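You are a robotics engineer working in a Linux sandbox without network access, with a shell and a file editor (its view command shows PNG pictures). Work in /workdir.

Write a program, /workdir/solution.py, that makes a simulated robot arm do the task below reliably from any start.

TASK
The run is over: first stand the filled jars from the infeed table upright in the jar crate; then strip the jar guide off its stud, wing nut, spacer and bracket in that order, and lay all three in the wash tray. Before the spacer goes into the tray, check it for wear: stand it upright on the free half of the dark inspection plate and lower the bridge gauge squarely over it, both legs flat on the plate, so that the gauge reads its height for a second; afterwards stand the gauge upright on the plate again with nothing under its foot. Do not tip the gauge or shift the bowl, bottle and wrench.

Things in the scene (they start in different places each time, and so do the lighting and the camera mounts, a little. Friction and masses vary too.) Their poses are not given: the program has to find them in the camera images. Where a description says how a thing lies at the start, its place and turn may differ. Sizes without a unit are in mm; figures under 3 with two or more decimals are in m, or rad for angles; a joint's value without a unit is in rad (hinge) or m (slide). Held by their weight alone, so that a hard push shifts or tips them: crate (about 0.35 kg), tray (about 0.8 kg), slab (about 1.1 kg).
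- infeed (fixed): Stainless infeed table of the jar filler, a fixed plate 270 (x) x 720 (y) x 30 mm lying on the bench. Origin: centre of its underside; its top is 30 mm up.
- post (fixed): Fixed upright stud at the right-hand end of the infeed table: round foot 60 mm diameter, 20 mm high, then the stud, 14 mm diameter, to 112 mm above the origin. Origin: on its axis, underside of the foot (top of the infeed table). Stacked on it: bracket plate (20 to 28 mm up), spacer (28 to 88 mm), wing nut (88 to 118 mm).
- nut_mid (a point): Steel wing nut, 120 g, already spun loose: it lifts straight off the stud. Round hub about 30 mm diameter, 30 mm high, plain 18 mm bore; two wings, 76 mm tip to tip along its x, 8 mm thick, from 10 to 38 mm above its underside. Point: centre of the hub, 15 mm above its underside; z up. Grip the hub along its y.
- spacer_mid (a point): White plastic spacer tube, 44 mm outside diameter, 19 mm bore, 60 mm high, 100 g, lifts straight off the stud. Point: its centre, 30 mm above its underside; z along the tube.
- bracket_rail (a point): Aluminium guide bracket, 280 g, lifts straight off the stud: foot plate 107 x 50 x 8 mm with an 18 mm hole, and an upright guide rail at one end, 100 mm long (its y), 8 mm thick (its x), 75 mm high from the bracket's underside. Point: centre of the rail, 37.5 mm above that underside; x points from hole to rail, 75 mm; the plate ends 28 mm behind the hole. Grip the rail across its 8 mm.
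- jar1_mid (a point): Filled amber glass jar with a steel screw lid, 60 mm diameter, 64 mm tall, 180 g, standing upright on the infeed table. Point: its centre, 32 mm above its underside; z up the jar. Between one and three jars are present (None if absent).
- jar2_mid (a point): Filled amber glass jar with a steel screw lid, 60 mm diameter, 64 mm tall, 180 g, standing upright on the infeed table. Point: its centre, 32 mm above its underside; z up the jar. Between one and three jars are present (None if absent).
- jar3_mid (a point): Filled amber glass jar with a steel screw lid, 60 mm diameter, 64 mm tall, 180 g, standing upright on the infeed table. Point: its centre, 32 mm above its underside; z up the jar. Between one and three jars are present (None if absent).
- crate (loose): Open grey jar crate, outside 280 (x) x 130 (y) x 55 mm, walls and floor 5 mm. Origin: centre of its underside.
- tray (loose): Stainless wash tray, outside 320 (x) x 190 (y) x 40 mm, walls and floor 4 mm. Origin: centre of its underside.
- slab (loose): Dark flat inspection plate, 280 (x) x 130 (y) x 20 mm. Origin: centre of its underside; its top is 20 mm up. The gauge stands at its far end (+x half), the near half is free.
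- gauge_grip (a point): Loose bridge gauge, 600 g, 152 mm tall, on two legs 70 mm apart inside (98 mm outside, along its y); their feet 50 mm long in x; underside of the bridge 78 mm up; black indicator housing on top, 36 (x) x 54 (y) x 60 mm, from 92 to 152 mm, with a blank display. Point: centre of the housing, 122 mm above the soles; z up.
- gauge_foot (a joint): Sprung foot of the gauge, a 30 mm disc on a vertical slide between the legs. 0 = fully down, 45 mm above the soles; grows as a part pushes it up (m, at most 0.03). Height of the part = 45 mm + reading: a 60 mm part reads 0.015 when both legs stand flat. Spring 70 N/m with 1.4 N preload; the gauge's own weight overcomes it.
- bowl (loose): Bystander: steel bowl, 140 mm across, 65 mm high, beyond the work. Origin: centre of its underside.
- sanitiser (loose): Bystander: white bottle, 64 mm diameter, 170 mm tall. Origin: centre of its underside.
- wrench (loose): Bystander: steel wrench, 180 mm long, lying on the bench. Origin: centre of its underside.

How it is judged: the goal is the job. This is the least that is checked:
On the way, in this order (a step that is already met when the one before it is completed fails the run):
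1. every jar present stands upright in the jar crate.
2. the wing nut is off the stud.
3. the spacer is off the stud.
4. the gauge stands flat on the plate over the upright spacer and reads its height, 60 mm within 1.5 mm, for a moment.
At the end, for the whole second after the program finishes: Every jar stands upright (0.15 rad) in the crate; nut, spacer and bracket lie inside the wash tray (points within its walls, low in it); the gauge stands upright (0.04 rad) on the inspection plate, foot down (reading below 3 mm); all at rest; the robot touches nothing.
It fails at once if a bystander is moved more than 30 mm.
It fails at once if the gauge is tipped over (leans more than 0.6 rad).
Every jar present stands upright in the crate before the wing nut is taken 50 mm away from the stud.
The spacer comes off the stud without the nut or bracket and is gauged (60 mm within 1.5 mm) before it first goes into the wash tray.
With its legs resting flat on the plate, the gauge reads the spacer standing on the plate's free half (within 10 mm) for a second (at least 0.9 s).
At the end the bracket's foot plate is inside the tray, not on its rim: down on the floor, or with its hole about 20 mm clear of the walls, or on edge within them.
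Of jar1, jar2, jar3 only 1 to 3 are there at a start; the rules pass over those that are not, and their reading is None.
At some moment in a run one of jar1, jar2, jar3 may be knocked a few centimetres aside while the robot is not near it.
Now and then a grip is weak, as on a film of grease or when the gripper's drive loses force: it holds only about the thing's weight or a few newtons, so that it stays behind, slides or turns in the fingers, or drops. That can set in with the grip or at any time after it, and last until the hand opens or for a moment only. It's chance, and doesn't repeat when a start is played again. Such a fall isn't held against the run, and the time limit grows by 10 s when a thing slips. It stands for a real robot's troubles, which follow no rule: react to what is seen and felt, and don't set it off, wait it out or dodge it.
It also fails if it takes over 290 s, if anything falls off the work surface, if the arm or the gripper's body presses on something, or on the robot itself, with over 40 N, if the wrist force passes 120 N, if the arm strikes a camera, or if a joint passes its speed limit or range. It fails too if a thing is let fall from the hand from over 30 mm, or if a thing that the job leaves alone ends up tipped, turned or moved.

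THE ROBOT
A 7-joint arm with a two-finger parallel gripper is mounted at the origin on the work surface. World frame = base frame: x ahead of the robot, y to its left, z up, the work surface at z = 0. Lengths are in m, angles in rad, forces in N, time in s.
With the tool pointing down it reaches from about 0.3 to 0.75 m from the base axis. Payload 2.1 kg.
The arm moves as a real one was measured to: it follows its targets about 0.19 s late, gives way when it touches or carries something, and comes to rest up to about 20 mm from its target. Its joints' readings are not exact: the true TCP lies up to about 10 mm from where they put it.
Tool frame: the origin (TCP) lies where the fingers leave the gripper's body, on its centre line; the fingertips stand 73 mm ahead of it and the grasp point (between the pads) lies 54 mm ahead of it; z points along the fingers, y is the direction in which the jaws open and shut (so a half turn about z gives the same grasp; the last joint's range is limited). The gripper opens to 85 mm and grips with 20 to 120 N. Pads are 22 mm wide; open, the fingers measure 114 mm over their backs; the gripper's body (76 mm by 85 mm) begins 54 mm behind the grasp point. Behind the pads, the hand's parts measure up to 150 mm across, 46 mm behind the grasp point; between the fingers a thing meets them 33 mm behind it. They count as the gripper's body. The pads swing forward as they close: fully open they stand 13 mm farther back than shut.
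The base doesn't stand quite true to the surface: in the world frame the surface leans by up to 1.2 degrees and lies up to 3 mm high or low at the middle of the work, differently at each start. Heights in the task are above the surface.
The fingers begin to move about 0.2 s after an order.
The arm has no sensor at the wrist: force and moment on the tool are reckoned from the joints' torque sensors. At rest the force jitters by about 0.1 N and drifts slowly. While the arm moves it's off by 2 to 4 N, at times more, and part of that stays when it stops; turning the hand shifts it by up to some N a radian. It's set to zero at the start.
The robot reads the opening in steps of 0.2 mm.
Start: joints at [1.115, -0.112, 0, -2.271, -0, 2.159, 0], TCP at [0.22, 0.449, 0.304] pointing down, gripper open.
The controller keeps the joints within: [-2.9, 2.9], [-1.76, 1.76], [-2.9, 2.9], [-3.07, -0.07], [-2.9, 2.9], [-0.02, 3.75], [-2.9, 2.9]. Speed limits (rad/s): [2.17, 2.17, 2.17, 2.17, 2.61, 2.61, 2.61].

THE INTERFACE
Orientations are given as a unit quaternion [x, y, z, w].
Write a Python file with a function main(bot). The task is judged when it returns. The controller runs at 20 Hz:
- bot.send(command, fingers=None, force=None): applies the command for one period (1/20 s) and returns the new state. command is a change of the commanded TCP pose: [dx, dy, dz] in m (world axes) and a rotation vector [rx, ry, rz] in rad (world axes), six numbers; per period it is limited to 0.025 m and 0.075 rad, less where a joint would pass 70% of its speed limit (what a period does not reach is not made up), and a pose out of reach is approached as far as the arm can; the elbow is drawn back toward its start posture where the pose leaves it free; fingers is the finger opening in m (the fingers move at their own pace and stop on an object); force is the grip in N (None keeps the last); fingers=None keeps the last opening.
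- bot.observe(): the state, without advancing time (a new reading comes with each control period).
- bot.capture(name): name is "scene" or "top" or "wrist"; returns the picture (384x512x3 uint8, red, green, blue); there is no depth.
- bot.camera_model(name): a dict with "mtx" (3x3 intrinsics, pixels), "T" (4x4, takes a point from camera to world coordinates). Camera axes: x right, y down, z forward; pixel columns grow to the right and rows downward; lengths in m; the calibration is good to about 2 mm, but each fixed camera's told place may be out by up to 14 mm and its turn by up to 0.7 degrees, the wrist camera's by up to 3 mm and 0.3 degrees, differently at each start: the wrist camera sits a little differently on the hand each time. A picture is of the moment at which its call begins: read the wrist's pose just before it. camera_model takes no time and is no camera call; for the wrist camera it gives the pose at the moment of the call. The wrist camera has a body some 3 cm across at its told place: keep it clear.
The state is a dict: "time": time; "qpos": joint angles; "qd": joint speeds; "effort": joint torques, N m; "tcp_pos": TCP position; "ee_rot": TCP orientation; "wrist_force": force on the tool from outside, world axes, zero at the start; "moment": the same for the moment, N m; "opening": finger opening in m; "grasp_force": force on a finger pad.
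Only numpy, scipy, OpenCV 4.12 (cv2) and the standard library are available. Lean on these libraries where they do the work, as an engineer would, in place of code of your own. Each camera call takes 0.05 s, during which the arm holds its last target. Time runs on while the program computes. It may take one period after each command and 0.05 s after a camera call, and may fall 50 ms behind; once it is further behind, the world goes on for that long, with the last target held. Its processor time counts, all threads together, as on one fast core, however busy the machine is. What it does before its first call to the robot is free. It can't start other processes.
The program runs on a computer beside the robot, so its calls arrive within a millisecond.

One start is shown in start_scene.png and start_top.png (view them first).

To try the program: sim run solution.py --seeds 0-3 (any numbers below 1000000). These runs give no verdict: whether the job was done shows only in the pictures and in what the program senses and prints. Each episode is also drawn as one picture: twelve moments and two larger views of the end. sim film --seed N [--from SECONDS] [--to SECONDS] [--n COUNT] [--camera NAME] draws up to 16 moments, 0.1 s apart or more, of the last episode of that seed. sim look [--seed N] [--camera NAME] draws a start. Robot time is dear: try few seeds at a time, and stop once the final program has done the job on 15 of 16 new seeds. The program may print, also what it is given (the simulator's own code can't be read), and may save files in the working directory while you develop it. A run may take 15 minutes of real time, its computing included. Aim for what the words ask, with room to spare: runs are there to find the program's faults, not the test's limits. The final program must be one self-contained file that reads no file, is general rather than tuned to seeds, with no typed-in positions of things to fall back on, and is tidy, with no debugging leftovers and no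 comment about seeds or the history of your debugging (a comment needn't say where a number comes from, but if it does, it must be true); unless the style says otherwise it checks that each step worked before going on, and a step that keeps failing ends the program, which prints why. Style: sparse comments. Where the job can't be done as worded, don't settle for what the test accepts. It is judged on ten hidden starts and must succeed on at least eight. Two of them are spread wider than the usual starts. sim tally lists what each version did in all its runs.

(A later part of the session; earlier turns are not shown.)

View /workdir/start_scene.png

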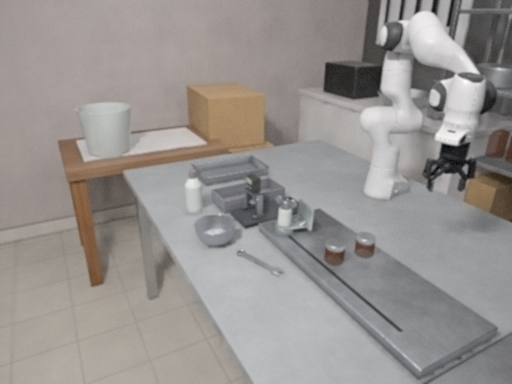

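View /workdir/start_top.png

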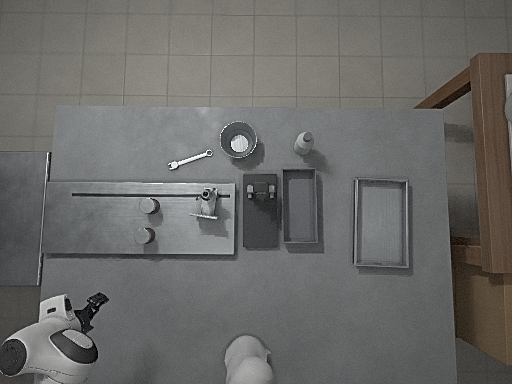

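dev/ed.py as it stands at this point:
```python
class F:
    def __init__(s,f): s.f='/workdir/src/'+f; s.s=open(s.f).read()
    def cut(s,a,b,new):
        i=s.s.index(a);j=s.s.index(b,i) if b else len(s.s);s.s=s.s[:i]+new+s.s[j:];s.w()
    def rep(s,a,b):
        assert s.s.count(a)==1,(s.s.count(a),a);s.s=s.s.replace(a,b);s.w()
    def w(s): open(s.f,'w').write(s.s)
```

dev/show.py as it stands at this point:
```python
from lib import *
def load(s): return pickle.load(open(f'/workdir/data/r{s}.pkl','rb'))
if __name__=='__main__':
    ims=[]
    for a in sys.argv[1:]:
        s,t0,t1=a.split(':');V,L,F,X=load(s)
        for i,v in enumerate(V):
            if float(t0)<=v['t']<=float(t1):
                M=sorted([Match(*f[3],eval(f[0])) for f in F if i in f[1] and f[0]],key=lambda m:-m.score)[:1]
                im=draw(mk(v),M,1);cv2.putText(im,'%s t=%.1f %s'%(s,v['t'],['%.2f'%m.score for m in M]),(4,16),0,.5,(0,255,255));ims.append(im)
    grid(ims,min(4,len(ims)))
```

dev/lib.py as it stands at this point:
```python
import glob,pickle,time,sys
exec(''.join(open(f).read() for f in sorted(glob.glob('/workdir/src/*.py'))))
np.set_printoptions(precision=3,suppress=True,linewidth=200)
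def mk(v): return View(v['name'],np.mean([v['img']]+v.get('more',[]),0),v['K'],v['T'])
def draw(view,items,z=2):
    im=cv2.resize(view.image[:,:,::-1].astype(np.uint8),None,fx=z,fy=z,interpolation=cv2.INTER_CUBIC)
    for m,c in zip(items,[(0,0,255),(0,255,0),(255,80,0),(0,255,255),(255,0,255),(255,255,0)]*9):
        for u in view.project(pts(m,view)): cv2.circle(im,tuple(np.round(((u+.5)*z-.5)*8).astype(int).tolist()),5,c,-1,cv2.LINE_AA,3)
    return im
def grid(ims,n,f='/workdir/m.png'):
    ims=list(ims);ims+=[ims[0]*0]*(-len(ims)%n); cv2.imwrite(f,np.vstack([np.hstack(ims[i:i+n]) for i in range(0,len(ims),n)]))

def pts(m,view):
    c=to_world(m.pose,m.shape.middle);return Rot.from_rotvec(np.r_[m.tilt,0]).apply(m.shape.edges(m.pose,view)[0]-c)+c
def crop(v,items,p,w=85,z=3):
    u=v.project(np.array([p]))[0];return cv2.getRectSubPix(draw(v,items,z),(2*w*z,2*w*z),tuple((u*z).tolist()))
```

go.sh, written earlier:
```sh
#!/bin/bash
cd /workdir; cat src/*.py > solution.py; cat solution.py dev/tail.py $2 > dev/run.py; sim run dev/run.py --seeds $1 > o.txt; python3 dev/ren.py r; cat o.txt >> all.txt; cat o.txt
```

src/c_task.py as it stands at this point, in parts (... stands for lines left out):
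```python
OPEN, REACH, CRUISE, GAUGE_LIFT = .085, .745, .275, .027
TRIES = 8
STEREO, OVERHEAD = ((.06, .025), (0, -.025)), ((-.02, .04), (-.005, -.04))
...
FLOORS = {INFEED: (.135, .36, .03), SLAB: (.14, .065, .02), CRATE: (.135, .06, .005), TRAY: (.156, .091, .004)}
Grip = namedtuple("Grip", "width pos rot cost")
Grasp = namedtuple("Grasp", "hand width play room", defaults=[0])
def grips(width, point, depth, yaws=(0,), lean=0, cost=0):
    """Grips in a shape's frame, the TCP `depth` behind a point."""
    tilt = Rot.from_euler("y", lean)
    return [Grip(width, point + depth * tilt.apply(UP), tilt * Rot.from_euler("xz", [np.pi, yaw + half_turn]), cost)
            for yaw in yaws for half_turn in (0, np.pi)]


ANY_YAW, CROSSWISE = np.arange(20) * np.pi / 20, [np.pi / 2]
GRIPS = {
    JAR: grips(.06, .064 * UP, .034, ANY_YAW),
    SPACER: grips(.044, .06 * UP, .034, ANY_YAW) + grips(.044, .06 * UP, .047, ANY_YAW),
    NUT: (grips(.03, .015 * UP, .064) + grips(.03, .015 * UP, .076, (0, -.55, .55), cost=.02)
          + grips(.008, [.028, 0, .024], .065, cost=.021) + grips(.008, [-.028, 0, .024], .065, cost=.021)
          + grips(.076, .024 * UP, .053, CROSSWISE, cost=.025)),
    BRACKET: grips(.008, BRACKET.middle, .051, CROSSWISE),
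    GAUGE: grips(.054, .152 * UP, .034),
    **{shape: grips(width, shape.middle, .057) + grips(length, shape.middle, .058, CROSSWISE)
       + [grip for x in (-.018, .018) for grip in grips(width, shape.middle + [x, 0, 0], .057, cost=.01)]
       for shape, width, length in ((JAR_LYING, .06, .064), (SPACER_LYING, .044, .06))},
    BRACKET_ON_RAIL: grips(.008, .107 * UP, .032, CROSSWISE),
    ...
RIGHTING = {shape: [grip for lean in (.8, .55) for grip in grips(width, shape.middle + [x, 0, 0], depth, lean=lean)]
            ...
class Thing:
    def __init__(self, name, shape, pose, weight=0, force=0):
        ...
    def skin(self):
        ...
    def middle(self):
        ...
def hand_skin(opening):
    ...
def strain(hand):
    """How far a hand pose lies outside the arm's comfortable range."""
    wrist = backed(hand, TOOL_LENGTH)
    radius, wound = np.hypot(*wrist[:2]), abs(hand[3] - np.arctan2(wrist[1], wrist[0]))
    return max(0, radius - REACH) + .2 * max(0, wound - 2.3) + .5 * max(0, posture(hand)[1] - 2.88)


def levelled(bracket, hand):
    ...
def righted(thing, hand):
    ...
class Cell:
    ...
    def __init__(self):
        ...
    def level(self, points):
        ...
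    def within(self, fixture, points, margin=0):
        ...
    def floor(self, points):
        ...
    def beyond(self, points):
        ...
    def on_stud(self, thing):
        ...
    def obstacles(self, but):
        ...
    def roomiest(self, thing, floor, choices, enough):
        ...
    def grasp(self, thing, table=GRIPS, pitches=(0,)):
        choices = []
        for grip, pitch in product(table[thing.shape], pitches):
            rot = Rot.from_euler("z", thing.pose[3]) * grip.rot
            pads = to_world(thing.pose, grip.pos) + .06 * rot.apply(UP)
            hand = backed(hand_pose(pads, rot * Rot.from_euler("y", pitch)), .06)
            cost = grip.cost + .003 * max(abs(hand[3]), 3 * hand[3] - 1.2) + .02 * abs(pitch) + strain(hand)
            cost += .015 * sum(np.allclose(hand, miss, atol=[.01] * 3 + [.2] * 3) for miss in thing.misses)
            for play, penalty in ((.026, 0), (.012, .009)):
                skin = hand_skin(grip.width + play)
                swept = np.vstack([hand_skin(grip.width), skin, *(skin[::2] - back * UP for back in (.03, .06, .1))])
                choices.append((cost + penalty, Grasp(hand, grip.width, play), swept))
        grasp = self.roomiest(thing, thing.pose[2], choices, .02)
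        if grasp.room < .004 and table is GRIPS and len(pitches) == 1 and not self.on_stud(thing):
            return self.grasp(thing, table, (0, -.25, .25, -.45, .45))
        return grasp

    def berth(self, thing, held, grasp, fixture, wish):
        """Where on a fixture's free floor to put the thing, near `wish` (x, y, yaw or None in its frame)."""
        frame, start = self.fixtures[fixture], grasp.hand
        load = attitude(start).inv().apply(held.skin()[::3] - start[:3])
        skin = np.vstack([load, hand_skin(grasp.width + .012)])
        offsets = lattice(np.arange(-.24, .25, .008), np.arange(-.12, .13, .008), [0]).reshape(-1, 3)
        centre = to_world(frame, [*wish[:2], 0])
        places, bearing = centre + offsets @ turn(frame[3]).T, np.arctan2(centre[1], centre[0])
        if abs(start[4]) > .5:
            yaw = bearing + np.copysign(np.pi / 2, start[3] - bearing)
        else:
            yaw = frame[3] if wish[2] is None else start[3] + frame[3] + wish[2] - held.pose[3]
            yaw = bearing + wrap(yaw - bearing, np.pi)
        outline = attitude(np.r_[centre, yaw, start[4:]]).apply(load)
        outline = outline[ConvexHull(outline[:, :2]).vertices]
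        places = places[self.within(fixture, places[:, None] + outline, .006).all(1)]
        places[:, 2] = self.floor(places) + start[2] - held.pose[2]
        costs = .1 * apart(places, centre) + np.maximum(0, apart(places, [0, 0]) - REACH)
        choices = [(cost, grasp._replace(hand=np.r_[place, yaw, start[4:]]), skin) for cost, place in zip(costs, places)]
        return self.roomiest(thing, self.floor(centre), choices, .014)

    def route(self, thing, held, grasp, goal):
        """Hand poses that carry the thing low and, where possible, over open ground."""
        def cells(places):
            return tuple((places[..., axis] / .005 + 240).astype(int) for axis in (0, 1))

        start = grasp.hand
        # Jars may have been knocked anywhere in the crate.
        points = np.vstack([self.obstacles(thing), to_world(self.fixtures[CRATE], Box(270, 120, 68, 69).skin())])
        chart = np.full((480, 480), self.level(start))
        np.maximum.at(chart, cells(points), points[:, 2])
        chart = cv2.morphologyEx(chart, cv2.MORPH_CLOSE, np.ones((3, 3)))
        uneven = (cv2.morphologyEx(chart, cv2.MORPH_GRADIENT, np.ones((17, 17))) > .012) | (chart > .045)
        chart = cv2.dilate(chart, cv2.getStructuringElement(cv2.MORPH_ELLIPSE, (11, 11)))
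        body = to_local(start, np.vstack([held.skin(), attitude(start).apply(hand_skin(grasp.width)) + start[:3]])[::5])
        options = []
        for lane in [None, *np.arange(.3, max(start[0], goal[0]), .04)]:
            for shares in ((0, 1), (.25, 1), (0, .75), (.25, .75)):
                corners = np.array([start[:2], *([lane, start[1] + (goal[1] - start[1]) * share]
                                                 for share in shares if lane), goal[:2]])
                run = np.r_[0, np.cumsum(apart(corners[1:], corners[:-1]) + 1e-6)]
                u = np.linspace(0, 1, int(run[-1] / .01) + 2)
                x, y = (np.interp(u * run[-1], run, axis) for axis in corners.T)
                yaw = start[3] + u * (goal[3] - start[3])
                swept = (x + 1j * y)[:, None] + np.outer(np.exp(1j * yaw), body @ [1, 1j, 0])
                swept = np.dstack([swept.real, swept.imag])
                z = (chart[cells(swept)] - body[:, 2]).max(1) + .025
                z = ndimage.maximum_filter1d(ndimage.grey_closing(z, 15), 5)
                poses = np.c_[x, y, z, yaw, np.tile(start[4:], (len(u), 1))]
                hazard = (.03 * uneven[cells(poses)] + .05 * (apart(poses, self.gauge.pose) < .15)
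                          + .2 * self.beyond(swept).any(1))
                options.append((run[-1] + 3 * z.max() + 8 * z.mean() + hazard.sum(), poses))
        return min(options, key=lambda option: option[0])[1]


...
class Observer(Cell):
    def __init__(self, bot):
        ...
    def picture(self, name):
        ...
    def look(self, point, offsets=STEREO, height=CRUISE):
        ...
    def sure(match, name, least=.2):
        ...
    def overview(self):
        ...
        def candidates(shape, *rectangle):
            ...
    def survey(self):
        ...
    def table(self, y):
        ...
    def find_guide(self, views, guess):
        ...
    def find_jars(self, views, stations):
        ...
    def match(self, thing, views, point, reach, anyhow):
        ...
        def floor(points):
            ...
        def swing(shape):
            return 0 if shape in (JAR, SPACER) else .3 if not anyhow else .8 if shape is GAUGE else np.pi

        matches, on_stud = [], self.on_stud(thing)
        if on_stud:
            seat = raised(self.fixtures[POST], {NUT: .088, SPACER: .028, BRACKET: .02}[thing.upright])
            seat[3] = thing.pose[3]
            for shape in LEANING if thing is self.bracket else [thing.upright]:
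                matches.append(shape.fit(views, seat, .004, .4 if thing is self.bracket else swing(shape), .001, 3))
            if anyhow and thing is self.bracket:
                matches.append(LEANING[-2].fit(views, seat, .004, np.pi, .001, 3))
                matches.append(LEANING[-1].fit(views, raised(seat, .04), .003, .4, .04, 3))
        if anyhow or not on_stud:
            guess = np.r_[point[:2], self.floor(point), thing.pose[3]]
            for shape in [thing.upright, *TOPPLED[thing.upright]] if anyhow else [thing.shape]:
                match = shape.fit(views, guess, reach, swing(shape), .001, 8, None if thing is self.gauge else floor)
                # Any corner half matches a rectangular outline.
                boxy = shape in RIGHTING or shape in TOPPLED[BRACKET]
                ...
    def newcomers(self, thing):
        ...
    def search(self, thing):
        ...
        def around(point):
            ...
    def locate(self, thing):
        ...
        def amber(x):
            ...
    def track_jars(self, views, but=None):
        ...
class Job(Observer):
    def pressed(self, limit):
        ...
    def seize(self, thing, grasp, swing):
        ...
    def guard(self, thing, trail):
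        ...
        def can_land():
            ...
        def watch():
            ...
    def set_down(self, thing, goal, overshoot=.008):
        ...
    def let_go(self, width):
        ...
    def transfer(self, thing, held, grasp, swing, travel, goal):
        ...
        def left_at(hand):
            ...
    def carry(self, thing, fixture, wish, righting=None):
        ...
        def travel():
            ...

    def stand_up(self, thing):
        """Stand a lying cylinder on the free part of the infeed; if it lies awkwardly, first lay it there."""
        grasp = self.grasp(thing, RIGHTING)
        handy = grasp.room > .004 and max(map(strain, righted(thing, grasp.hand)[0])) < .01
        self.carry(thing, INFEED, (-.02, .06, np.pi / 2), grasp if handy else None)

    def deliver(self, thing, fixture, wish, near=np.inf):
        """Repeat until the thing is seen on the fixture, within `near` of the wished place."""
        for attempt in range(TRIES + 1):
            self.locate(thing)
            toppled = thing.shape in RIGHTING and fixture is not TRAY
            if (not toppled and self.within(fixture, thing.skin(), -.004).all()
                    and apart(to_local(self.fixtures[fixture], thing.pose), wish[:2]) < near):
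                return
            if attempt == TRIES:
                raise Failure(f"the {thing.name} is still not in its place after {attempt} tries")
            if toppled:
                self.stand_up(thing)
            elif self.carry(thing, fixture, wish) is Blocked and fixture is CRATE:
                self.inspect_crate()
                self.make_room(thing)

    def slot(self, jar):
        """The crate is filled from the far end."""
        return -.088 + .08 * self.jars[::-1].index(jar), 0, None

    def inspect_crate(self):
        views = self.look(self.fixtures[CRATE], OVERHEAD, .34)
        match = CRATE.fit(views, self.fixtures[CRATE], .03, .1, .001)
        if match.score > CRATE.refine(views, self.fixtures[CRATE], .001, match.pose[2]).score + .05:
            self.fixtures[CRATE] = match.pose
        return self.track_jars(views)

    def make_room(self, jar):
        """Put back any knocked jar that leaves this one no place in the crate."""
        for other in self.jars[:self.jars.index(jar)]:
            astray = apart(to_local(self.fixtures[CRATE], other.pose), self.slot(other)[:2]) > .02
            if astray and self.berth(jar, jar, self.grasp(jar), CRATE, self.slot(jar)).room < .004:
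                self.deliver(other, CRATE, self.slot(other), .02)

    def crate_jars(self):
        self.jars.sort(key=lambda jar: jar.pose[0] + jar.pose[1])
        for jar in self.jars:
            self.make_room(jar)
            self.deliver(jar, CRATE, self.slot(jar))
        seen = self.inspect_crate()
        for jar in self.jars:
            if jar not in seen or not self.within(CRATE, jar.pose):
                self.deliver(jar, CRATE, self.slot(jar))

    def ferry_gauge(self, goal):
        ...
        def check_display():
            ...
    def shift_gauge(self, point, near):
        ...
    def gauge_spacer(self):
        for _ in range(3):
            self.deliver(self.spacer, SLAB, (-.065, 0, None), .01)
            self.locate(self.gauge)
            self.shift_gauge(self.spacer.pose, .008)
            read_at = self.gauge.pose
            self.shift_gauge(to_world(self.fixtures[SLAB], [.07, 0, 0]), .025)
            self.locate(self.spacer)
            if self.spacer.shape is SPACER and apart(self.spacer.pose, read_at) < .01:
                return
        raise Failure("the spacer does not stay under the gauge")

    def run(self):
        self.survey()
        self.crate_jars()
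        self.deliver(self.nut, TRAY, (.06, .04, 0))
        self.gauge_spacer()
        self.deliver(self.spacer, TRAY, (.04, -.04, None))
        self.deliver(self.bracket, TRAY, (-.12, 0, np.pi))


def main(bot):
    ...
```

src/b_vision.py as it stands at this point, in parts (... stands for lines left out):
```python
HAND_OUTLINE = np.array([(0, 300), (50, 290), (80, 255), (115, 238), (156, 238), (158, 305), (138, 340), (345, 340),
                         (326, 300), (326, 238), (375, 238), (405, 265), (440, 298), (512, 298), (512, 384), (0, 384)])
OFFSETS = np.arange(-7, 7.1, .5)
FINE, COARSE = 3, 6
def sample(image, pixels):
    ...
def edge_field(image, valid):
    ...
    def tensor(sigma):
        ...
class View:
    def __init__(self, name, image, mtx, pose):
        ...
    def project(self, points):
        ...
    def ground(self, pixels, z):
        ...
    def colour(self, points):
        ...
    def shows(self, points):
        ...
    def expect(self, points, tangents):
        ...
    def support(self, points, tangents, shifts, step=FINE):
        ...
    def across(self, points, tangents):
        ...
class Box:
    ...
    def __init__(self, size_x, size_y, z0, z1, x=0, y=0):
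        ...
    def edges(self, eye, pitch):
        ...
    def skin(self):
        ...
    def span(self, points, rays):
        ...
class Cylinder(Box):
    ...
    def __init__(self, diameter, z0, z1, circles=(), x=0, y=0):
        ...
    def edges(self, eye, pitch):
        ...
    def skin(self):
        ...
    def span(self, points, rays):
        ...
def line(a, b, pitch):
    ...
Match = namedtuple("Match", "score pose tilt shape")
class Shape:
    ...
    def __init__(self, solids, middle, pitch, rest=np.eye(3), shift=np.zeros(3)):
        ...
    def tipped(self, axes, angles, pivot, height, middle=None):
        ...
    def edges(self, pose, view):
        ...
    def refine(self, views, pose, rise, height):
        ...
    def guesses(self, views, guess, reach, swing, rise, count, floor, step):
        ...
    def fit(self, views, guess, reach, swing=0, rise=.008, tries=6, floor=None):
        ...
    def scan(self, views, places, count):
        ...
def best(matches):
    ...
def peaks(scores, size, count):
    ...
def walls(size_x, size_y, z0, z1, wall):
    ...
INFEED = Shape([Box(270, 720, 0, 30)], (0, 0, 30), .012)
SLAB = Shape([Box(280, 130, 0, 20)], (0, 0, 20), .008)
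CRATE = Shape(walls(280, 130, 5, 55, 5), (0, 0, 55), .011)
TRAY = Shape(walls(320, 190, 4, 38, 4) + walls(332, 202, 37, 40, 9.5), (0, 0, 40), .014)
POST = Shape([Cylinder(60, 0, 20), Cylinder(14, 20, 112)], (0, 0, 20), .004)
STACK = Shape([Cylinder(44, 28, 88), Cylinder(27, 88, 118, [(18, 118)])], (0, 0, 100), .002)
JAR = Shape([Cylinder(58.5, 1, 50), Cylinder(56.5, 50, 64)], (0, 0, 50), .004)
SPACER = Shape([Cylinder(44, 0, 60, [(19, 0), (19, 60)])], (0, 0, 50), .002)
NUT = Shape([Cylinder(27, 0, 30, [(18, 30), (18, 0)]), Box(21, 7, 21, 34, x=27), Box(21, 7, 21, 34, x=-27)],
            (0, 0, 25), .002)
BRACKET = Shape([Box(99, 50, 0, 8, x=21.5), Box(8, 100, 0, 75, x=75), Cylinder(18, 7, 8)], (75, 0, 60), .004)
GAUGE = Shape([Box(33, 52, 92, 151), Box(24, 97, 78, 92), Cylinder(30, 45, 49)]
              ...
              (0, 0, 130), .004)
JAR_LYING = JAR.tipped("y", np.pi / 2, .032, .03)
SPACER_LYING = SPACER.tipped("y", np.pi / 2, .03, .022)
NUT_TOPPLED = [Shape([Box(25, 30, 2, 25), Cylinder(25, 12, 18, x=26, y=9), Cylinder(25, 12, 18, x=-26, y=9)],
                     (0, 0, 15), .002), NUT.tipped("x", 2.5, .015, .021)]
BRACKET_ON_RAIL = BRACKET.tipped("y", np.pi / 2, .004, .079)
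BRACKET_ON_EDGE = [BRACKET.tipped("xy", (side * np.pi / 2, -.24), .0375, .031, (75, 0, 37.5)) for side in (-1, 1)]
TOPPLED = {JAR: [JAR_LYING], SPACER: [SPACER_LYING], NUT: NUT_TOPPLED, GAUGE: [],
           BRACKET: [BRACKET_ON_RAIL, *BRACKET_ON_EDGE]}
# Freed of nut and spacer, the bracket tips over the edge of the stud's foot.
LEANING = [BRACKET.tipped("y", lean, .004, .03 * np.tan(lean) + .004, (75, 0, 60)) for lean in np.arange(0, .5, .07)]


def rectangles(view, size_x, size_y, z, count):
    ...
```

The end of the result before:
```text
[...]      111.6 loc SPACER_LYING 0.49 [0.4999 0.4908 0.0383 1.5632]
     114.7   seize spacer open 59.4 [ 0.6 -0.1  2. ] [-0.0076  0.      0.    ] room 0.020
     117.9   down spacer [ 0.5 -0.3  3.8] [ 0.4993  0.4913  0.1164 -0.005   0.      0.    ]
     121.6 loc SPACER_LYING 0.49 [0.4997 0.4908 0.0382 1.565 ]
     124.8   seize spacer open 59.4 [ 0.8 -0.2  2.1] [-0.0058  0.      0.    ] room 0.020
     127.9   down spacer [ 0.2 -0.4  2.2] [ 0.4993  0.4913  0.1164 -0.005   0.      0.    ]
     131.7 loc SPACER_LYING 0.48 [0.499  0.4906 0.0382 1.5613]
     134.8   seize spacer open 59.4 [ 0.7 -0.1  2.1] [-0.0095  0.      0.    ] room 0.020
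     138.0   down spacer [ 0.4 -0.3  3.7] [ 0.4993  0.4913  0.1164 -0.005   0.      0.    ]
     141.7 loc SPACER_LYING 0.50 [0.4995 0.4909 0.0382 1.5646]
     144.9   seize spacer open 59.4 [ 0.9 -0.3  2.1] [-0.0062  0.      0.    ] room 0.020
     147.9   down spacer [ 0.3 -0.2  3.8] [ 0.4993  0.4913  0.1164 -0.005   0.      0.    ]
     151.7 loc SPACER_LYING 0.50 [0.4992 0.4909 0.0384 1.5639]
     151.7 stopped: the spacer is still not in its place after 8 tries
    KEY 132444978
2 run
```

```bash
cd /workdir; python3 - <<'E'
import sys;sys.path.insert(0,'dev')
from ed import F
c=F('c_task.py')
c.rep("    return max(0, radius - REACH) + .2 * max(0, wound - 2.3) + .5 * max(0, posture(hand)[1] - 2.88)","    elbow, flexion = posture(hand)\n    return max(0, radius - REACH) + .2 * max(0, wound - 2.3) + .5 * max(0, flexion - 2.88, -3 - elbow)")
c.rep("        if grasp.room < .004 and table is GRIPS and len(pitches) == 1 and not self.on_stud(thing):","        cramped = grasp.room < .004 or posture(grasp.hand)[0] < -3\n        if cramped and table is GRIPS and len(pitches) == 1 and thing is not self.gauge and not self.on_stud(thing):")
c.rep("np.arange(.3, max(start[0], goal[0]), .04)","np.arange(.33, max(start[0], goal[0]), .04)")
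c.rep("np.maximum(0, apart(places, [0, 0]) - REACH)","np.abs(radii - np.clip(radii, .32, REACH))");c.rep("        costs = .1","        radii = apart(places, [0, 0])\n        costs = .1")
c.cut("        grasp = self.grasp(thing, RIGHTING)","    def deliver",'''        spot, infeed = (-.06, .04), self.fixtures[INFEED]
        x, y, _ = to_world(infeed, [*spot, 0])
        wish = (*spot, np.arctan2(y, x) + np.pi / 2 - infeed[3])
        for either_end in (0, np.pi) if thing is self.spacer else (0,):
            thing.pose[3] += either_end
            grasp = self.grasp(thing, RIGHTING)
            if grasp.room > .004 and max(map(strain, [grasp.hand] + righted(thing, grasp.hand)[0])) < .01:
                return self.carry(thing, INFEED, wish, grasp)
        return self.carry(thing, INFEED, wish)

''')
E
./go.sh 4,5 dev/drops.py | grep -vE "drawn|survey"
```

```text
seed 4: stopped at 290.01 s: out of time (290.01 s, 13.15 s of it while the program computed)
  peaks (forces smoothed over 0.04 s; joint_speed as a share of its limit): {'wrist_N': 73.04, 'joint_speed': 0.47}
  printed:
      24.5 loc JAR 0.46 [ 0.5183  0.2855  0.0303 -0.057 ]
      27.6   seize jar open 58.8 [ 0.6 -0.5  1.3] [-0.057  0.     0.   ] room 0.020
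      34.1   down jar [-0.7 -0.  -0.9] [ 0.3661 -0.0729  0.1066  0.0042  0.      0.    ]
      37.7 loc JAR 0.51 [ 0.3672 -0.0737  0.007   0.0172]
      42.2 loc NUT 0.33 [0.5935 0.1423 0.1211 1.2868]
      46.4   seize wing nut open 28.2 [ 0.3 -0.1  0.4] [-1.8548  0.     -0.    ] room 0.008
      46.4 INJECT at 49.65
      50.5 the wing nut slipped out of the fingers
      58.5 loc list(NUT_TOPPLED)[0] 0.48 [ 0.3246  0.0942  0.0038 -0.4862]
      61.8   seize wing nut open 28.6 [ 0.4 -0.2  0.9] [0.0138 0.     0.    ] room 0.020
      69.4   down wing nut [-0.1  0.1  1.5] [ 0.5728 -0.4691  0.0873  0.4575  0.      0.    ]
      73.4 loc list(NUT_TOPPLED)[0] 0.46 [ 0.5442 -0.4786  0.0093 -0.0587]
      77.3 loc SPACER 0.36 [ 0.5935  0.143   0.067  -0.152 ]
      80.1   seize spacer open 43.1 [ 0.2 -0.9  0.8] [0.0051 0.     0.    ] room 0.011
      88.0   down spacer [ 0.7  0.5 -2.1] [ 0.3816 -0.2159  0.1314  0.0142  0.      0.    ]
      91.5 loc SPACER 0.73 [ 0.3829 -0.2161  0.0251 -0.2242]
      93.8 loc GAUGE 0.52 [ 0.5139 -0.2196  0.0237  0.0784]
      96.3   seize gauge open 53.1 [0.2 0.2 0.6] [0.0784 0.     0.    ] room 0.020
      96.3 INJECT at 100.19170000000001
     100.6 the gauge is dragging
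     101.1   down gauge [-1.4 -1.2 36.4] [ 0.3947 -0.2174  0.211   0.0142  0.      0.    ]
     104.5 loc GAUGE 0.49 [ 0.399  -0.2196  0.0234 -0.011 ]
     106.9   seize gauge open 53.1 [-0.   0.6  0.5] [-0.011  0.     0.   ] room 0.020
     111.5   down gauge [-0.1 -0.2  0.6] [ 0.3829 -0.2161  0.2095  0.0142  0.      0.    ]
     114.9 loc GAUGE 0.50 [ 0.3819 -0.2171  0.024   0.0202]
     117.4   seize gauge open 53.1 [-0.   0.5  0.6] [0.0202 0.     0.    ] room 0.020
     117.4 INJECT at 118.3833
     118.8 the gauge is dragging
     119.4   down gauge [ 1.5  0.4 34.3] [ 0.3848 -0.2181  0.2106  0.0201  0.      0.    ]
     122.8 loc GAUGE 0.49 [ 0.3825 -0.2189  0.024   0.013 ]
     125.3   seize gauge open 53.1 [-0.   0.6  0.5] [0.013 0.    0.   ] room 0.020
     131.8   down gauge [-0.1  0.2  0.2] [ 0.5166 -0.214   0.2094  0.0142  0.      0.    ]
     135.2 loc GAUGE 0.54 [ 0.5169 -0.2141  0.0235  0.0214]
     137.3 loc SPACER 0.73 [ 0.3831 -0.2172  0.025  -0.3088]
     139.0 loc SPACER 0.74 [ 0.3831 -0.2172  0.0251 -0.4185]
     142.4   seize spacer open 43.1 [-0.2 -0.7  1.2] [0.0528 0.     0.    ] room 0.020
     142.4 INJECT at 144.58329999999998
     145.5 the spacer slipped out of the fingers
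     151.8 loc SPACER 0.66 [ 0.4711 -0.4959  0.0093 -0.4369]
     156.1 loc list(LEANING)[6] 0.53 [0.5948 0.1415 0.0539 3.1375]
     163.5   seize bracket open 7.1 [17.3 -0.3 33.9] [-1.5749  0.      0.    ] room 0.016
     172.1   down bracket [-1.5 -1.7 62.8] [ 0.3996 -0.4937  0.1211 -1.6133  0.      0.    ]
     172.1 the place for the bracket is taken
     181.7   down bracket [-0.1  0.1 -1.4] [ 0.5207  0.1416  0.1768 -1.5749  0.      0.    ]
     187.3 loc list(LEANING)[7] 0.54 [0.5954 0.1409 0.0543 3.1428]
     195.3   seize bracket open 7.1 [18.8  0.  40.4] [-1.5696  0.      0.    ] room 0.016
     203.8   down bracket [-1.6 -1.5 62.8] [ 0.3996 -0.4937  0.1211 -1.6133  0.      0.    ]
     203.8 the place for the bracket is taken
     213.3   down bracket [-0.   0.2 -1.4] [ 0.5216  0.1408  0.1798 -1.5696  0.      0.    ]
     218.9 loc list(LEANING)[7] 0.53 [0.595  0.1426 0.0547 3.1579]
     226.8   seize bracket open 7.1 [18.7  0.3 40.4] [-1.5545  0.     -0.    ] room 0.016
     235.4   down bracket [-1.7 -1.4 62.7] [ 0.3996 -0.4937  0.1211 -1.6133  0.     -0.    ]
     235.4 the place for the bracket is taken
     244.9   down bracket [ 0.1 -0.4 -1.4] [ 0.5212  0.1414  0.1802 -1.5545  0.     -0.    ]
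     250.5 loc list(LEANING)[7] 0.54 [0.5953 0.145  0.0545 3.1681]
     258.3   seize bracket open 7.1 [18.7 -0.2 40.2] [-1.5443  0.      0.    ] room 0.016
     266.9   down bracket [-1.7 -1.4 62.8] [ 0.3996 -0.4937  0.1211 -1.6133  0.      0.    ]
     266.9 the place for the bracket is taken
     276.2   down bracket [ 6.6  2.2 71.2] [ 0.5215  0.1423  0.1798 -1.5443  0.      0.    ]
     282.7 loc list(LEANING)[7] 0.51 [0.5956 0.1421 0.0553 3.1623]
    KEY 129917467
seed 5: ran (94.21 s, 8.31 s of it while the program computed)
  peaks (forces smoothed over 0.04 s; joint_speed as a share of its limit): {'wrist_N': 8.62, 'joint_speed': 0.49}
  printed:
      24.2 loc JAR 0.45 [ 0.5159  0.3027  0.0333 -0.1544]
      27.4   seize jar open 59.0 [ 0.8 -0.6  1.8] [0.0027 0.     0.    ] room 0.020
      34.2   down jar [-0.1  0.2 -1.8] [ 0.3317 -0.1954  0.099  -0.0157  0.      0.    ]
      37.9 loc JAR 0.46 [ 0.397  -0.2118 -0.0004 -0.2876]
      42.7 loc NUT 0.34 [ 0.5923  0.1379  0.1217 -0.028 ]
      45.4   seize wing nut open 28.2 [ 0.5 -0.3  0.5] [-0.028  0.     0.   ] room 0.008
      54.6   down wing nut [-1.  -0.2  0.4] [ 0.5605 -0.3675  0.0782 -0.0084  0.      0.    ]
      58.4 loc NUT 0.47 [ 0.5599 -0.3678 -0.0014 -0.0148]
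      61.8 loc SPACER 0.47 [ 0.5924  0.1387  0.0676 -0.1471]
      64.7   seize spacer open 43.1 [ 0.1 -0.5  0.8] [0.0099 0.     0.    ] room 0.011
      64.7 INJECT at 68.2833
      69.1 the spacer slipped out of the fingers
      75.4 searching for the spacer
      92.9 stopped: cannot make out the spacer
    KEY 132444978
2 run
```

```bash
cd /workdir; python3 dev/show.py 5:70:93
```

View /workdir/m.png

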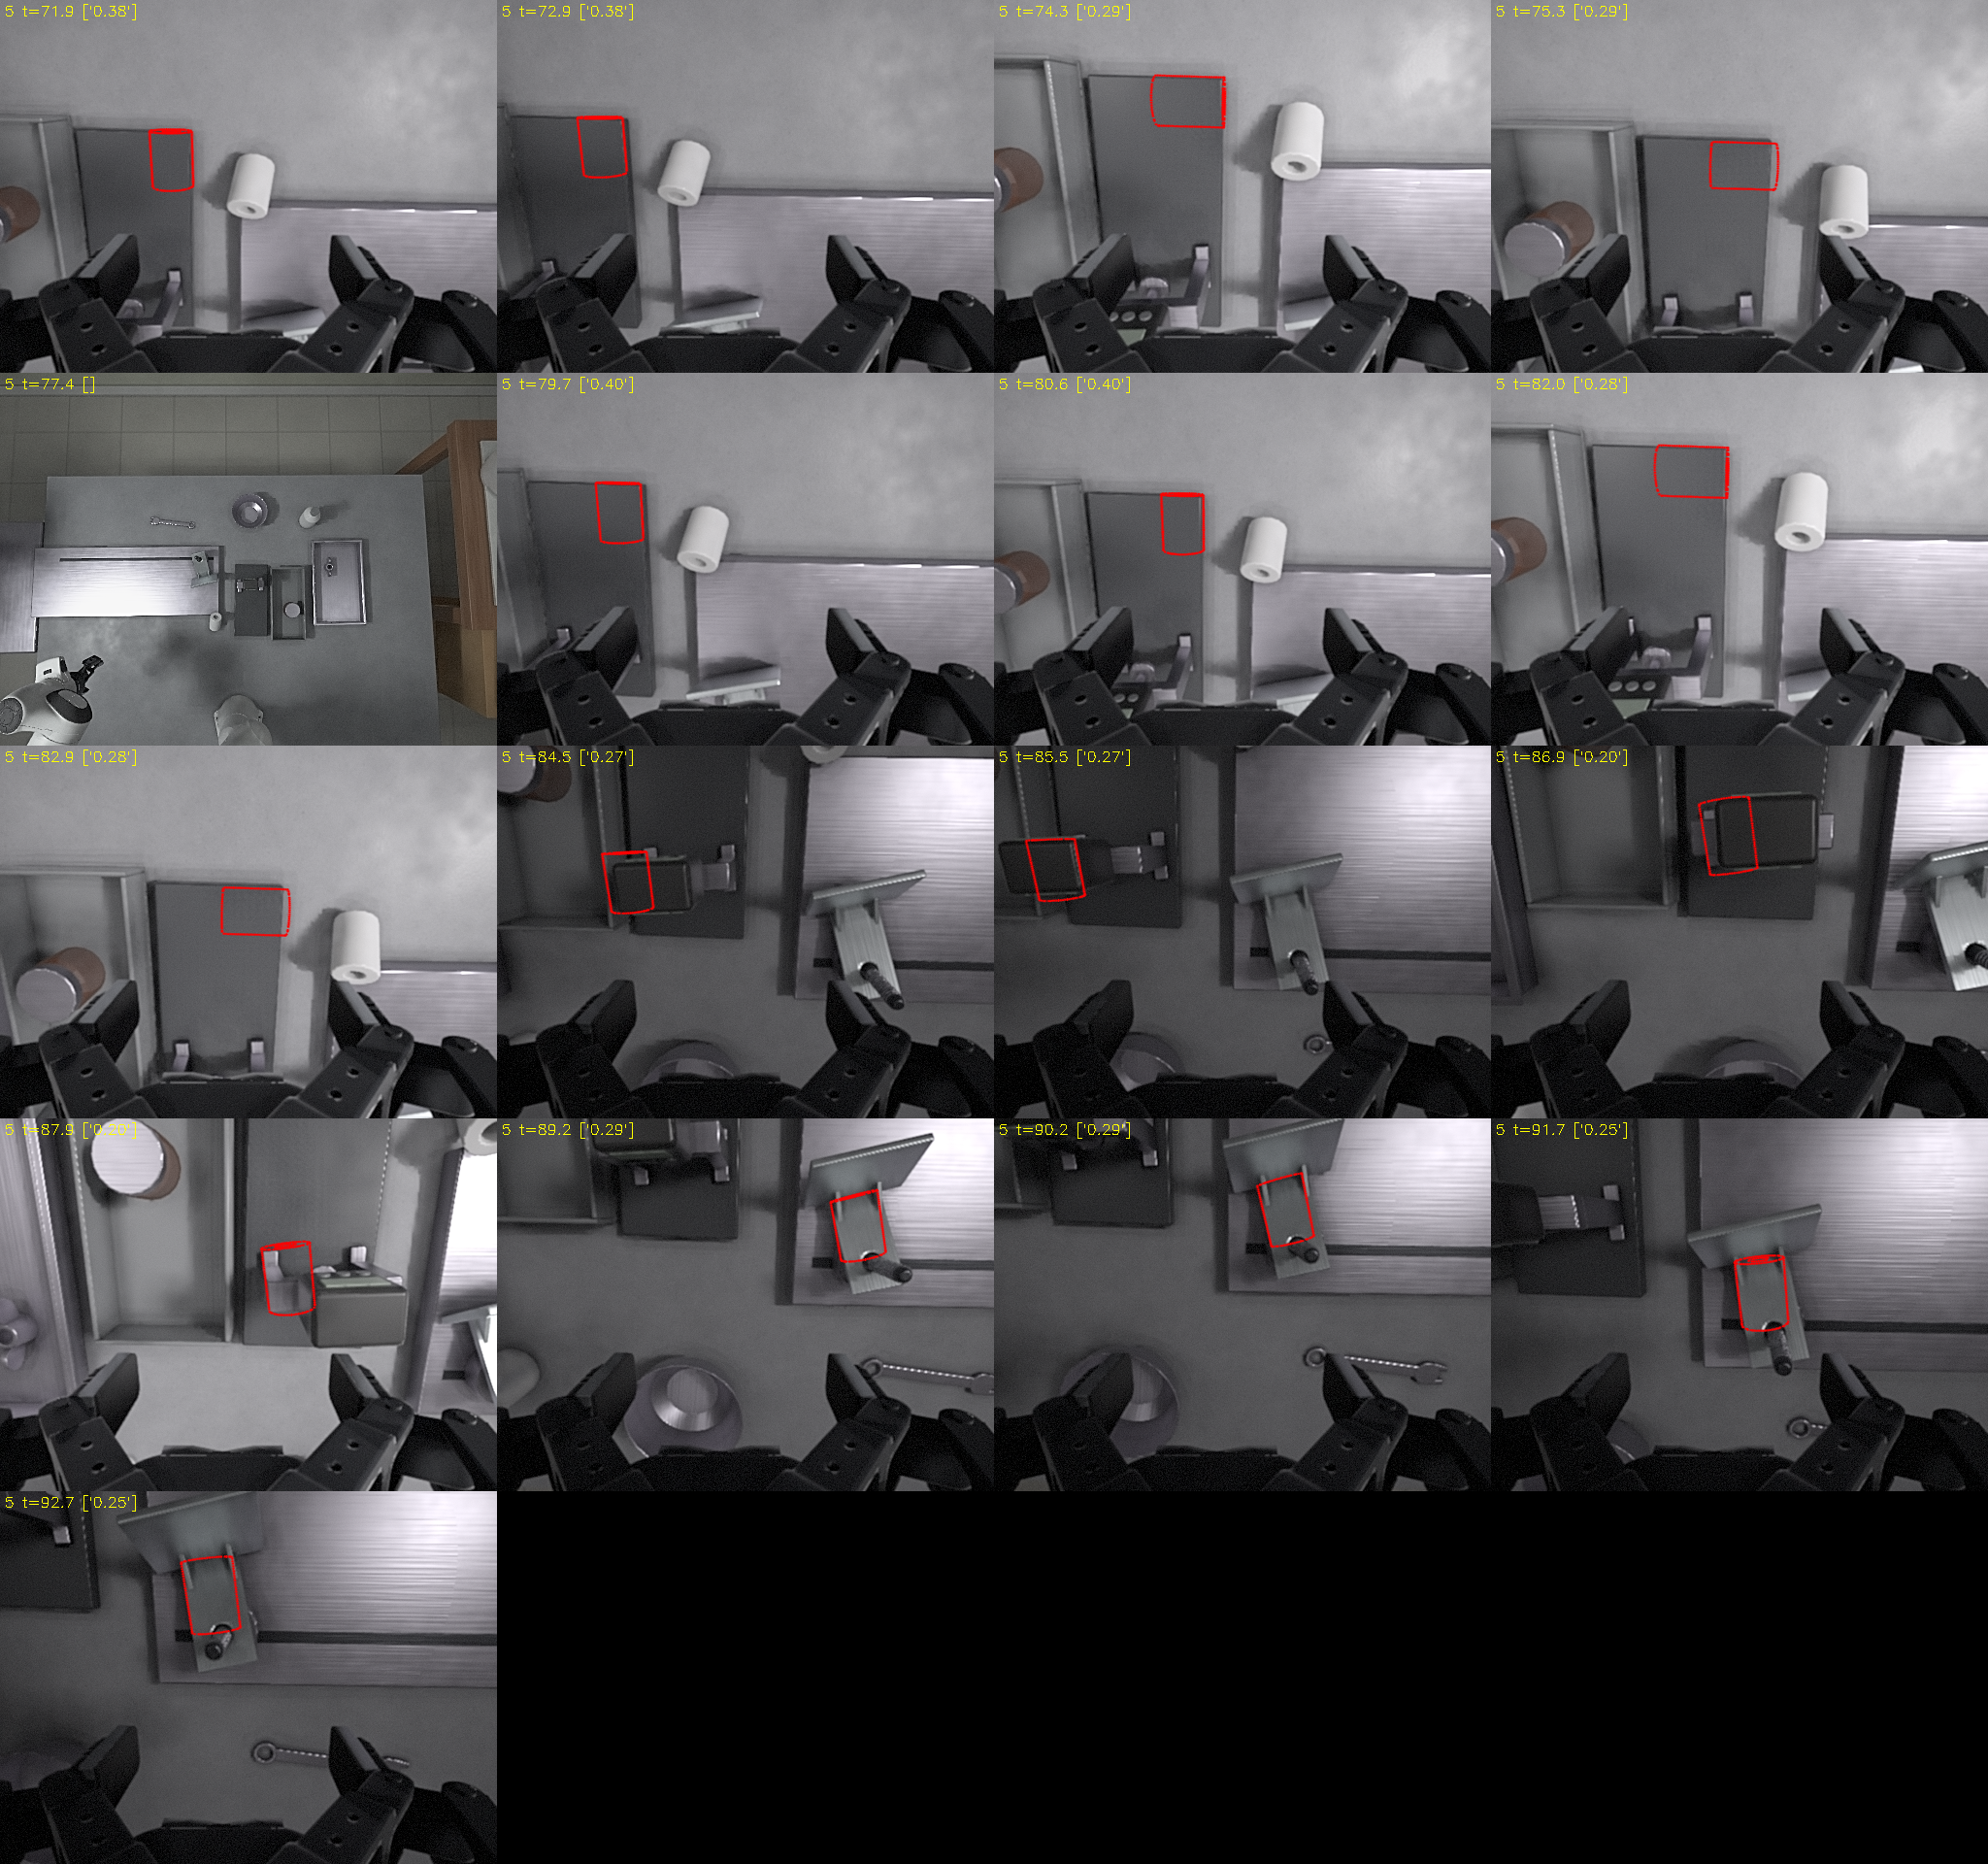

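```bash
cd /workdir; cp data/r5.pkl data/rf5.pkl; python3 - <<'E'
import sys;sys.path.insert(0,'dev')
from ed import F
v=F('b_vision.py')
v.cut("TOPPLED = {JAR","# Freed",'''JAR_PROPPED, SPACER_PROPPED = (
    [shape.tipped("y", lean, half, half * np.cos(lean) + radius * np.sin(lean)) for lean in (.4, .6, .8, 1, 1.25)]
    for shape, half, radius in ((JAR, .032, .03), (SPACER, .03, .022)))
TOPPLED = {JAR: [JAR_LYING, *JAR_PROPPED], SPACER: [SPACER_LYING, *SPACER_PROPPED], NUT: NUT_TOPPLED,
           BRACKET: [BRACKET_ON_RAIL, *BRACKET_ON_EDGE], GAUGE: []}
''')
c=F('c_task.py')
c.rep("    BRACKET_ON_RAIL: grips",'''    **{shape: grips(width, [.012 * shape.rest[0, 2], 0, 2 * shape.middle[2]], .027)
       for shapes, width in ((JAR_PROPPED, .06), (SPACER_PROPPED, .044)) for shape in shapes},
    BRACKET_ON_RAIL: grips''')
c.rep("boxy = shape in RIGHTING or shape in TOPPLED[BRACKET]","boxy = shape is not thing.upright and thing is not self.nut")
c.rep("toppled = thing.shape in RIGHTING and","toppled = thing.shape in TOPPLED[thing.upright] and")
c.rep("        for either_end in (0, np.pi) if thing is self.spacer else (0,):\n            thing.pose[3] += either_end","        for end in {JAR_LYING: [0], SPACER_LYING: [0, np.pi]}.get(thing.shape, []):\n            thing.pose[3] += end")
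c.cut("    def deliver","    def inspect_crate",'''    def place_of(self, thing, fixture):
        """The wished (x, y, yaw or None) in the fixture's frame; the crate is filled from its far end."""
        if fixture is CRATE:
            return -.088 + .08 * self.jars[::-1].index(thing), 0, None
        if fixture is SLAB:
            return -.065, 0, None
        return {NUT: (.06, .04, 0), SPACER: (.04, -.04, None), BRACKET: (-.12, 0, np.pi)}[thing.upright]

    def astray(self, thing, fixture):
        return apart(to_local(self.fixtures[fixture], thing.pose), self.place_of(thing, fixture)[:2])

    def deliver(self, thing, fixture, near=np.inf):
        """Repeat until the thing is seen on the fixture, within `near` of its place."""
        for attempt in range(TRIES + 1):
            self.locate(thing)
            toppled = thing.shape in TOPPLED[thing.upright] and fixture is not TRAY
            if not toppled and self.within(fixture, thing.skin(), -.004).all() and self.astray(thing, fixture) < near:
                return
            if attempt == TRIES:
                raise Failure(f"the {thing.name} is still not in its place after {attempt} tries")
            if toppled:
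                self.stand_up(thing)
            elif self.carry(thing, fixture, self.place_of(thing, fixture)) is Blocked and near == np.inf:
                for other in self.neighbours(thing, fixture):
                    self.locate(other)
                self.make_room(thing, fixture)

    def neighbours(self, thing, fixture):
        return [other for other in self.things if other is not thing and self.within(fixture, other.pose)]

    def make_room(self, thing, fixture):
        """Put back whatever has been knocked or has fallen so that it leaves the thing no place."""
        for other in self.neighbours(thing, fixture):
            room = self.berth(thing, thing, self.grasp(thing), fixture, self.place_of(thing, fixture)).room
            if room < .004 and self.astray(other, fixture) > .02:
                self.locate(other)
                self.carry(other, fixture, self.place_of(other, fixture))
                self.deliver(other, fixture)

''')
c.cut("    def make_room(self, jar)","    def crate_jars","")
c.s=c.s.replace("CRATE, self.slot(jar))","CRATE)").replace("self.make_room(jar)","self.make_room(jar, CRATE)");c.w()
c.rep("SLAB, (-.065, 0, None), .01)","SLAB, .013)");c.rep("TRAY, (.06, .04, 0))","TRAY)");c.rep("TRAY, (.04, -.04, None))","TRAY)")
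c.rep("        self.deliver(self.bracket, TRAY, (-.12, 0, np.pi))","        self.make_room(self.bracket, TRAY)\n        self.deliver(self.bracket, TRAY)")
c.rep("np.clip(radii, .32, REACH)","np.clip(radii, .3, REACH)")
E
cat > dev/t15.py <<'E'
from lib import *
V,L,F,X=pickle.load(open(f'data/rf5.pkl','rb'));o=Observer.__new__(Observer);Cell.__init__(o);o.fixtures={eval(k):v for k,v in X.items()};o.plane=np.array([-.0038,.0072,.0137])
vs=[mk(v) for v in V if 71<v['t']<73.5];th=Thing('x',SPACER,np.array([.35,.03,0,0]));t=time.time();m=o.match(th,vs,th.pose,.17,True);print(time.time()-t,m[:2],TOPPLED[SPACER].index(m.shape))
E
python3 dev/t15.py; sed -i "s/129917467:{[^}]*}/129917467:{('spacer',1):2.2}/" dev/drops.py; ./go.sh 4,5 dev/drops.py | grep -vE "drawn|survey|jar|nut|JAR|NUT"
```

```text
2.6269867420196533 (np.float32(0.527635), array([ 0.356,  0.085, -0.   , -0.245])) 3
seed 4: ran (236.01 s, 10.11 s of it while the program computed)
  peaks (forces smoothed over 0.04 s; joint_speed as a share of its limit): {'wrist_N': 16.31, 'joint_speed': 0.66}
  printed:
      64.7 loc SPACER 0.37 [ 0.5935  0.1432  0.0668 -0.178 ]
      67.5   seize spacer open 43.3 [ 0.1 -0.6  0.8] [-0.0209  0.      0.    ] room 0.011
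      75.4   down spacer [ 0.6  0.5 -2.1] [ 0.3816 -0.2159  0.1314  0.0144  0.      0.    ]
      79.0 loc SPACER 0.73 [ 0.3828 -0.2162  0.0251 -0.2077]
      81.2 loc GAUGE 0.53 [ 0.5141 -0.2197  0.0235  0.0814]
      83.7   seize gauge open 53.1 [0.2 0.2 0.6] [0.0814 0.     0.    ] room 0.020
      90.3   down gauge [ 0.4 -0.2  1.1] [ 0.3828 -0.2162  0.21    0.0144  0.      0.    ]
      93.8 loc GAUGE 0.51 [ 0.3831 -0.217   0.0243  0.0098]
      96.3   seize gauge open 53.1 [0.  0.6 0.6] [0.0098 0.     0.    ] room 0.020
     102.8   down gauge [-0.2  0.   0.2] [ 0.5166 -0.214   0.2097  0.0144  0.      0.    ]
     106.2 loc GAUGE 0.54 [ 0.5171 -0.2143  0.0235  0.0221]
     108.3 loc SPACER 0.73 [ 0.3829 -0.2162  0.0251 -0.2528]
     110.0 loc SPACER 0.73 [ 0.3828 -0.2162  0.0251 -0.3285]
     113.2   seize spacer open 43.7 [-0.4 -1.1  1.2] [-0.0143  0.      0.    ] room 0.020
     113.2 INJECT at 115.36670000000001
     115.8 the grip on the spacer has gone weak
     116.3   down spacer [ 8.3 -1.7 41.7] [ 0.4694 -0.505   0.1051 -0.0392  0.      0.    ]
     120.0 loc SPACER 0.66 [ 0.4674 -0.5046  0.0093 -0.2702]
     124.6 loc list(LEANING)[6] 0.54 [0.595  0.1418 0.0537 3.1469]
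     131.9   seize bracket open 7.1 [17.3 -0.1 33.9] [-1.5655  0.      0.    ] room 0.015
     140.5   down bracket [-1.5 -1.4 62.5] [ 0.3995 -0.4937  0.1211 -1.6138  0.      0.    ]
     140.5 the place for the bracket is taken
     150.1   down bracket [-0.1  0.2 -1.4] [ 0.5209  0.1412  0.1766 -1.5655  0.      0.    ]
     157.4 loc SPACER 0.66 [ 0.4683 -0.5049  0.0093 -0.1769]
     161.8 loc list(LEANING)[7] 0.54 [0.5954 0.1412 0.0543 3.1583]
     169.3   seize bracket open 7.1 [18.7  0.4 40.4] [-1.554  0.     0.   ] room 0.016
     177.8   down bracket [-1.5 -1.4 62.7] [ 0.3995 -0.4937  0.1211 -1.6138  0.      0.    ]
     177.8 the place for the bracket is taken
     187.3   down bracket [ 0.   0.2 -1.4] [ 0.5216  0.14    0.1798 -1.554   0.      0.    ]
     194.6 loc SPACER 0.66 [ 0.4689 -0.5051  0.0093 -0.076 ]
     196.4 loc SPACER 0.65 [ 0.4687 -0.5052  0.0095  0.0258]
     200.5   seize spacer open 44.1 [-0.  -0.1  1.3] [0.0258 0.     0.    ] room 0.020
     204.4   down spacer [ 0.1 -0.1  0.9] [ 0.5181 -0.5309  0.1038 -0.043   0.      0.    ]
     208.0 loc SPACER 0.63 [ 0.519  -0.5315  0.0093 -0.0163]
     212.5 loc list(LEANING)[7] 0.53 [0.5953 0.1411 0.0545 3.1673]
     219.9   seize bracket open 7.1 [18.7  0.6 40.4] [-1.5451  0.      0.    ] room 0.016
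     229.5   down bracket [-0.2 -1.3  4.5] [ 0.4086 -0.4701  0.1209 -1.6138  0.      0.    ]
     234.7 loc BRACKET 0.63 [ 0.484  -0.4734  0.0097  3.1048]
     234.7 job done
    KEY 129917467
seed 5: ran (200.72 s, 10.82 s of it while the program computed)
  peaks (forces smoothed over 0.04 s; joint_speed as a share of its limit): {'wrist_N': 16.3, 'joint_speed': 0.54}
  printed:
      61.5 loc SPACER 0.46 [ 0.5924  0.1387  0.0676 -0.195 ]
      64.4   seize spacer open 42.9 [ 0.1 -0.4  0.8] [-0.0379  0.      0.    ] room 0.011
      64.4 INJECT at 67.9917
      68.8 the spacer slipped out of the fingers
      77.5 loc SPACER_LYING 0.53 [ 0.3553  0.042   0.0003 -0.2955]
      81.9   seize spacer open 59.4 [ 0.9 -0.6  1.2] [1.2753 0.     0.    ] room 0.006
      87.6   down spacer [0.  0.8 4.9] [0.4592 0.4715 0.1158 0.7986 0.     0.    ]
      91.9 loc SPACER_LYING 0.49 [0.4585 0.4724 0.0383 2.3721]
      96.4   seize spacer open 41.6 [0.1 0.4 1.1] [-0.7695 -0.8     0.    ] room 0.020
     102.9   down spacer [-0.4  0.4  6.6] [ 0.4592  0.4715  0.1216 -0.7722  0.7708  0.    ]
     107.8 loc SPACER 0.63 [0.4308 0.4987 0.0385 2.3488]
     111.0   seize spacer open 41.9 [ 0.6 -0.   1.8] [-0.0074  0.      0.    ] room 0.020
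     117.5   down spacer [ 0.8  1.1 -0.1] [ 0.3716 -0.0521  0.1122 -0.03    0.      0.    ]
     121.0 loc SPACER 0.71 [ 0.3723 -0.05    0.0193  2.179 ]
     123.3 loc GAUGE 0.45 [ 0.4951 -0.0541  0.0194  0.0431]
     125.8   seize gauge open 53.1 [ 0.2 -0.9  0.8] [0.0431 0.     0.    ] room 0.020
     125.8 INJECT at 128.1583
     128.5 the gauge is dragging
     129.1   down gauge [ 1.7  0.5 33.5] [ 0.4369 -0.0518  0.2055 -0.03    0.      0.    ]
     132.4 loc GAUGE 0.43 [ 0.4329 -0.05    0.0194 -0.0423]
     134.9   seize gauge open 53.1 [ 0.2 -0.   0.8] [-0.0423  0.      0.    ] room 0.020
     140.4   down gauge [ 0.6 -0.3  1.1] [ 0.3723 -0.05    0.205  -0.03    0.      0.    ]
     143.8 loc GAUGE 0.46 [ 0.3741 -0.0496  0.0175 -0.0271]
     146.2   seize gauge open 53.1 [-0.  -0.2  0.6] [-0.0271  0.      0.    ] room 0.020
     152.8   down gauge [-0.2  0.1  0.2] [ 0.5066 -0.0561  0.2043 -0.03    0.      0.    ]
     156.2 loc GAUGE 0.46 [ 0.5066 -0.0554  0.0191 -0.0312]
     158.4 loc SPACER 0.71 [ 0.3724 -0.05    0.0195  1.9366]
     160.1 loc SPACER 0.72 [ 0.3723 -0.05    0.0194  1.8103]
     163.2   seize spacer open 42.1 [ 0.3 -0.8  1.4] [-0.0747  0.      0.    ] room 0.020
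     170.4   down spacer [ 0.2 -0.1  1.4] [ 0.5319 -0.4313  0.0922 -0.0085  0.      0.    ]
     174.0 loc SPACER 0.68 [ 0.5334 -0.4305 -0.0027  1.6327]
     178.7 loc list(LEANING)[6] 0.46 [ 0.5948  0.139   0.0535 -2.9286]
     185.7   seize bracket open 7.1 [16.3  3.5 33.6] [-1.3578  0.      0.    ] room 0.015
     194.3   down bracket [-0.4 -0.3  3.7] [ 0.3882 -0.398   0.1086 -1.5793  0.      0.    ]
     199.4 loc BRACKET 0.59 [ 0.4617 -0.3983 -0.0014 -3.1422]
     199.4 job done
    KEY 132444978
2 run
```

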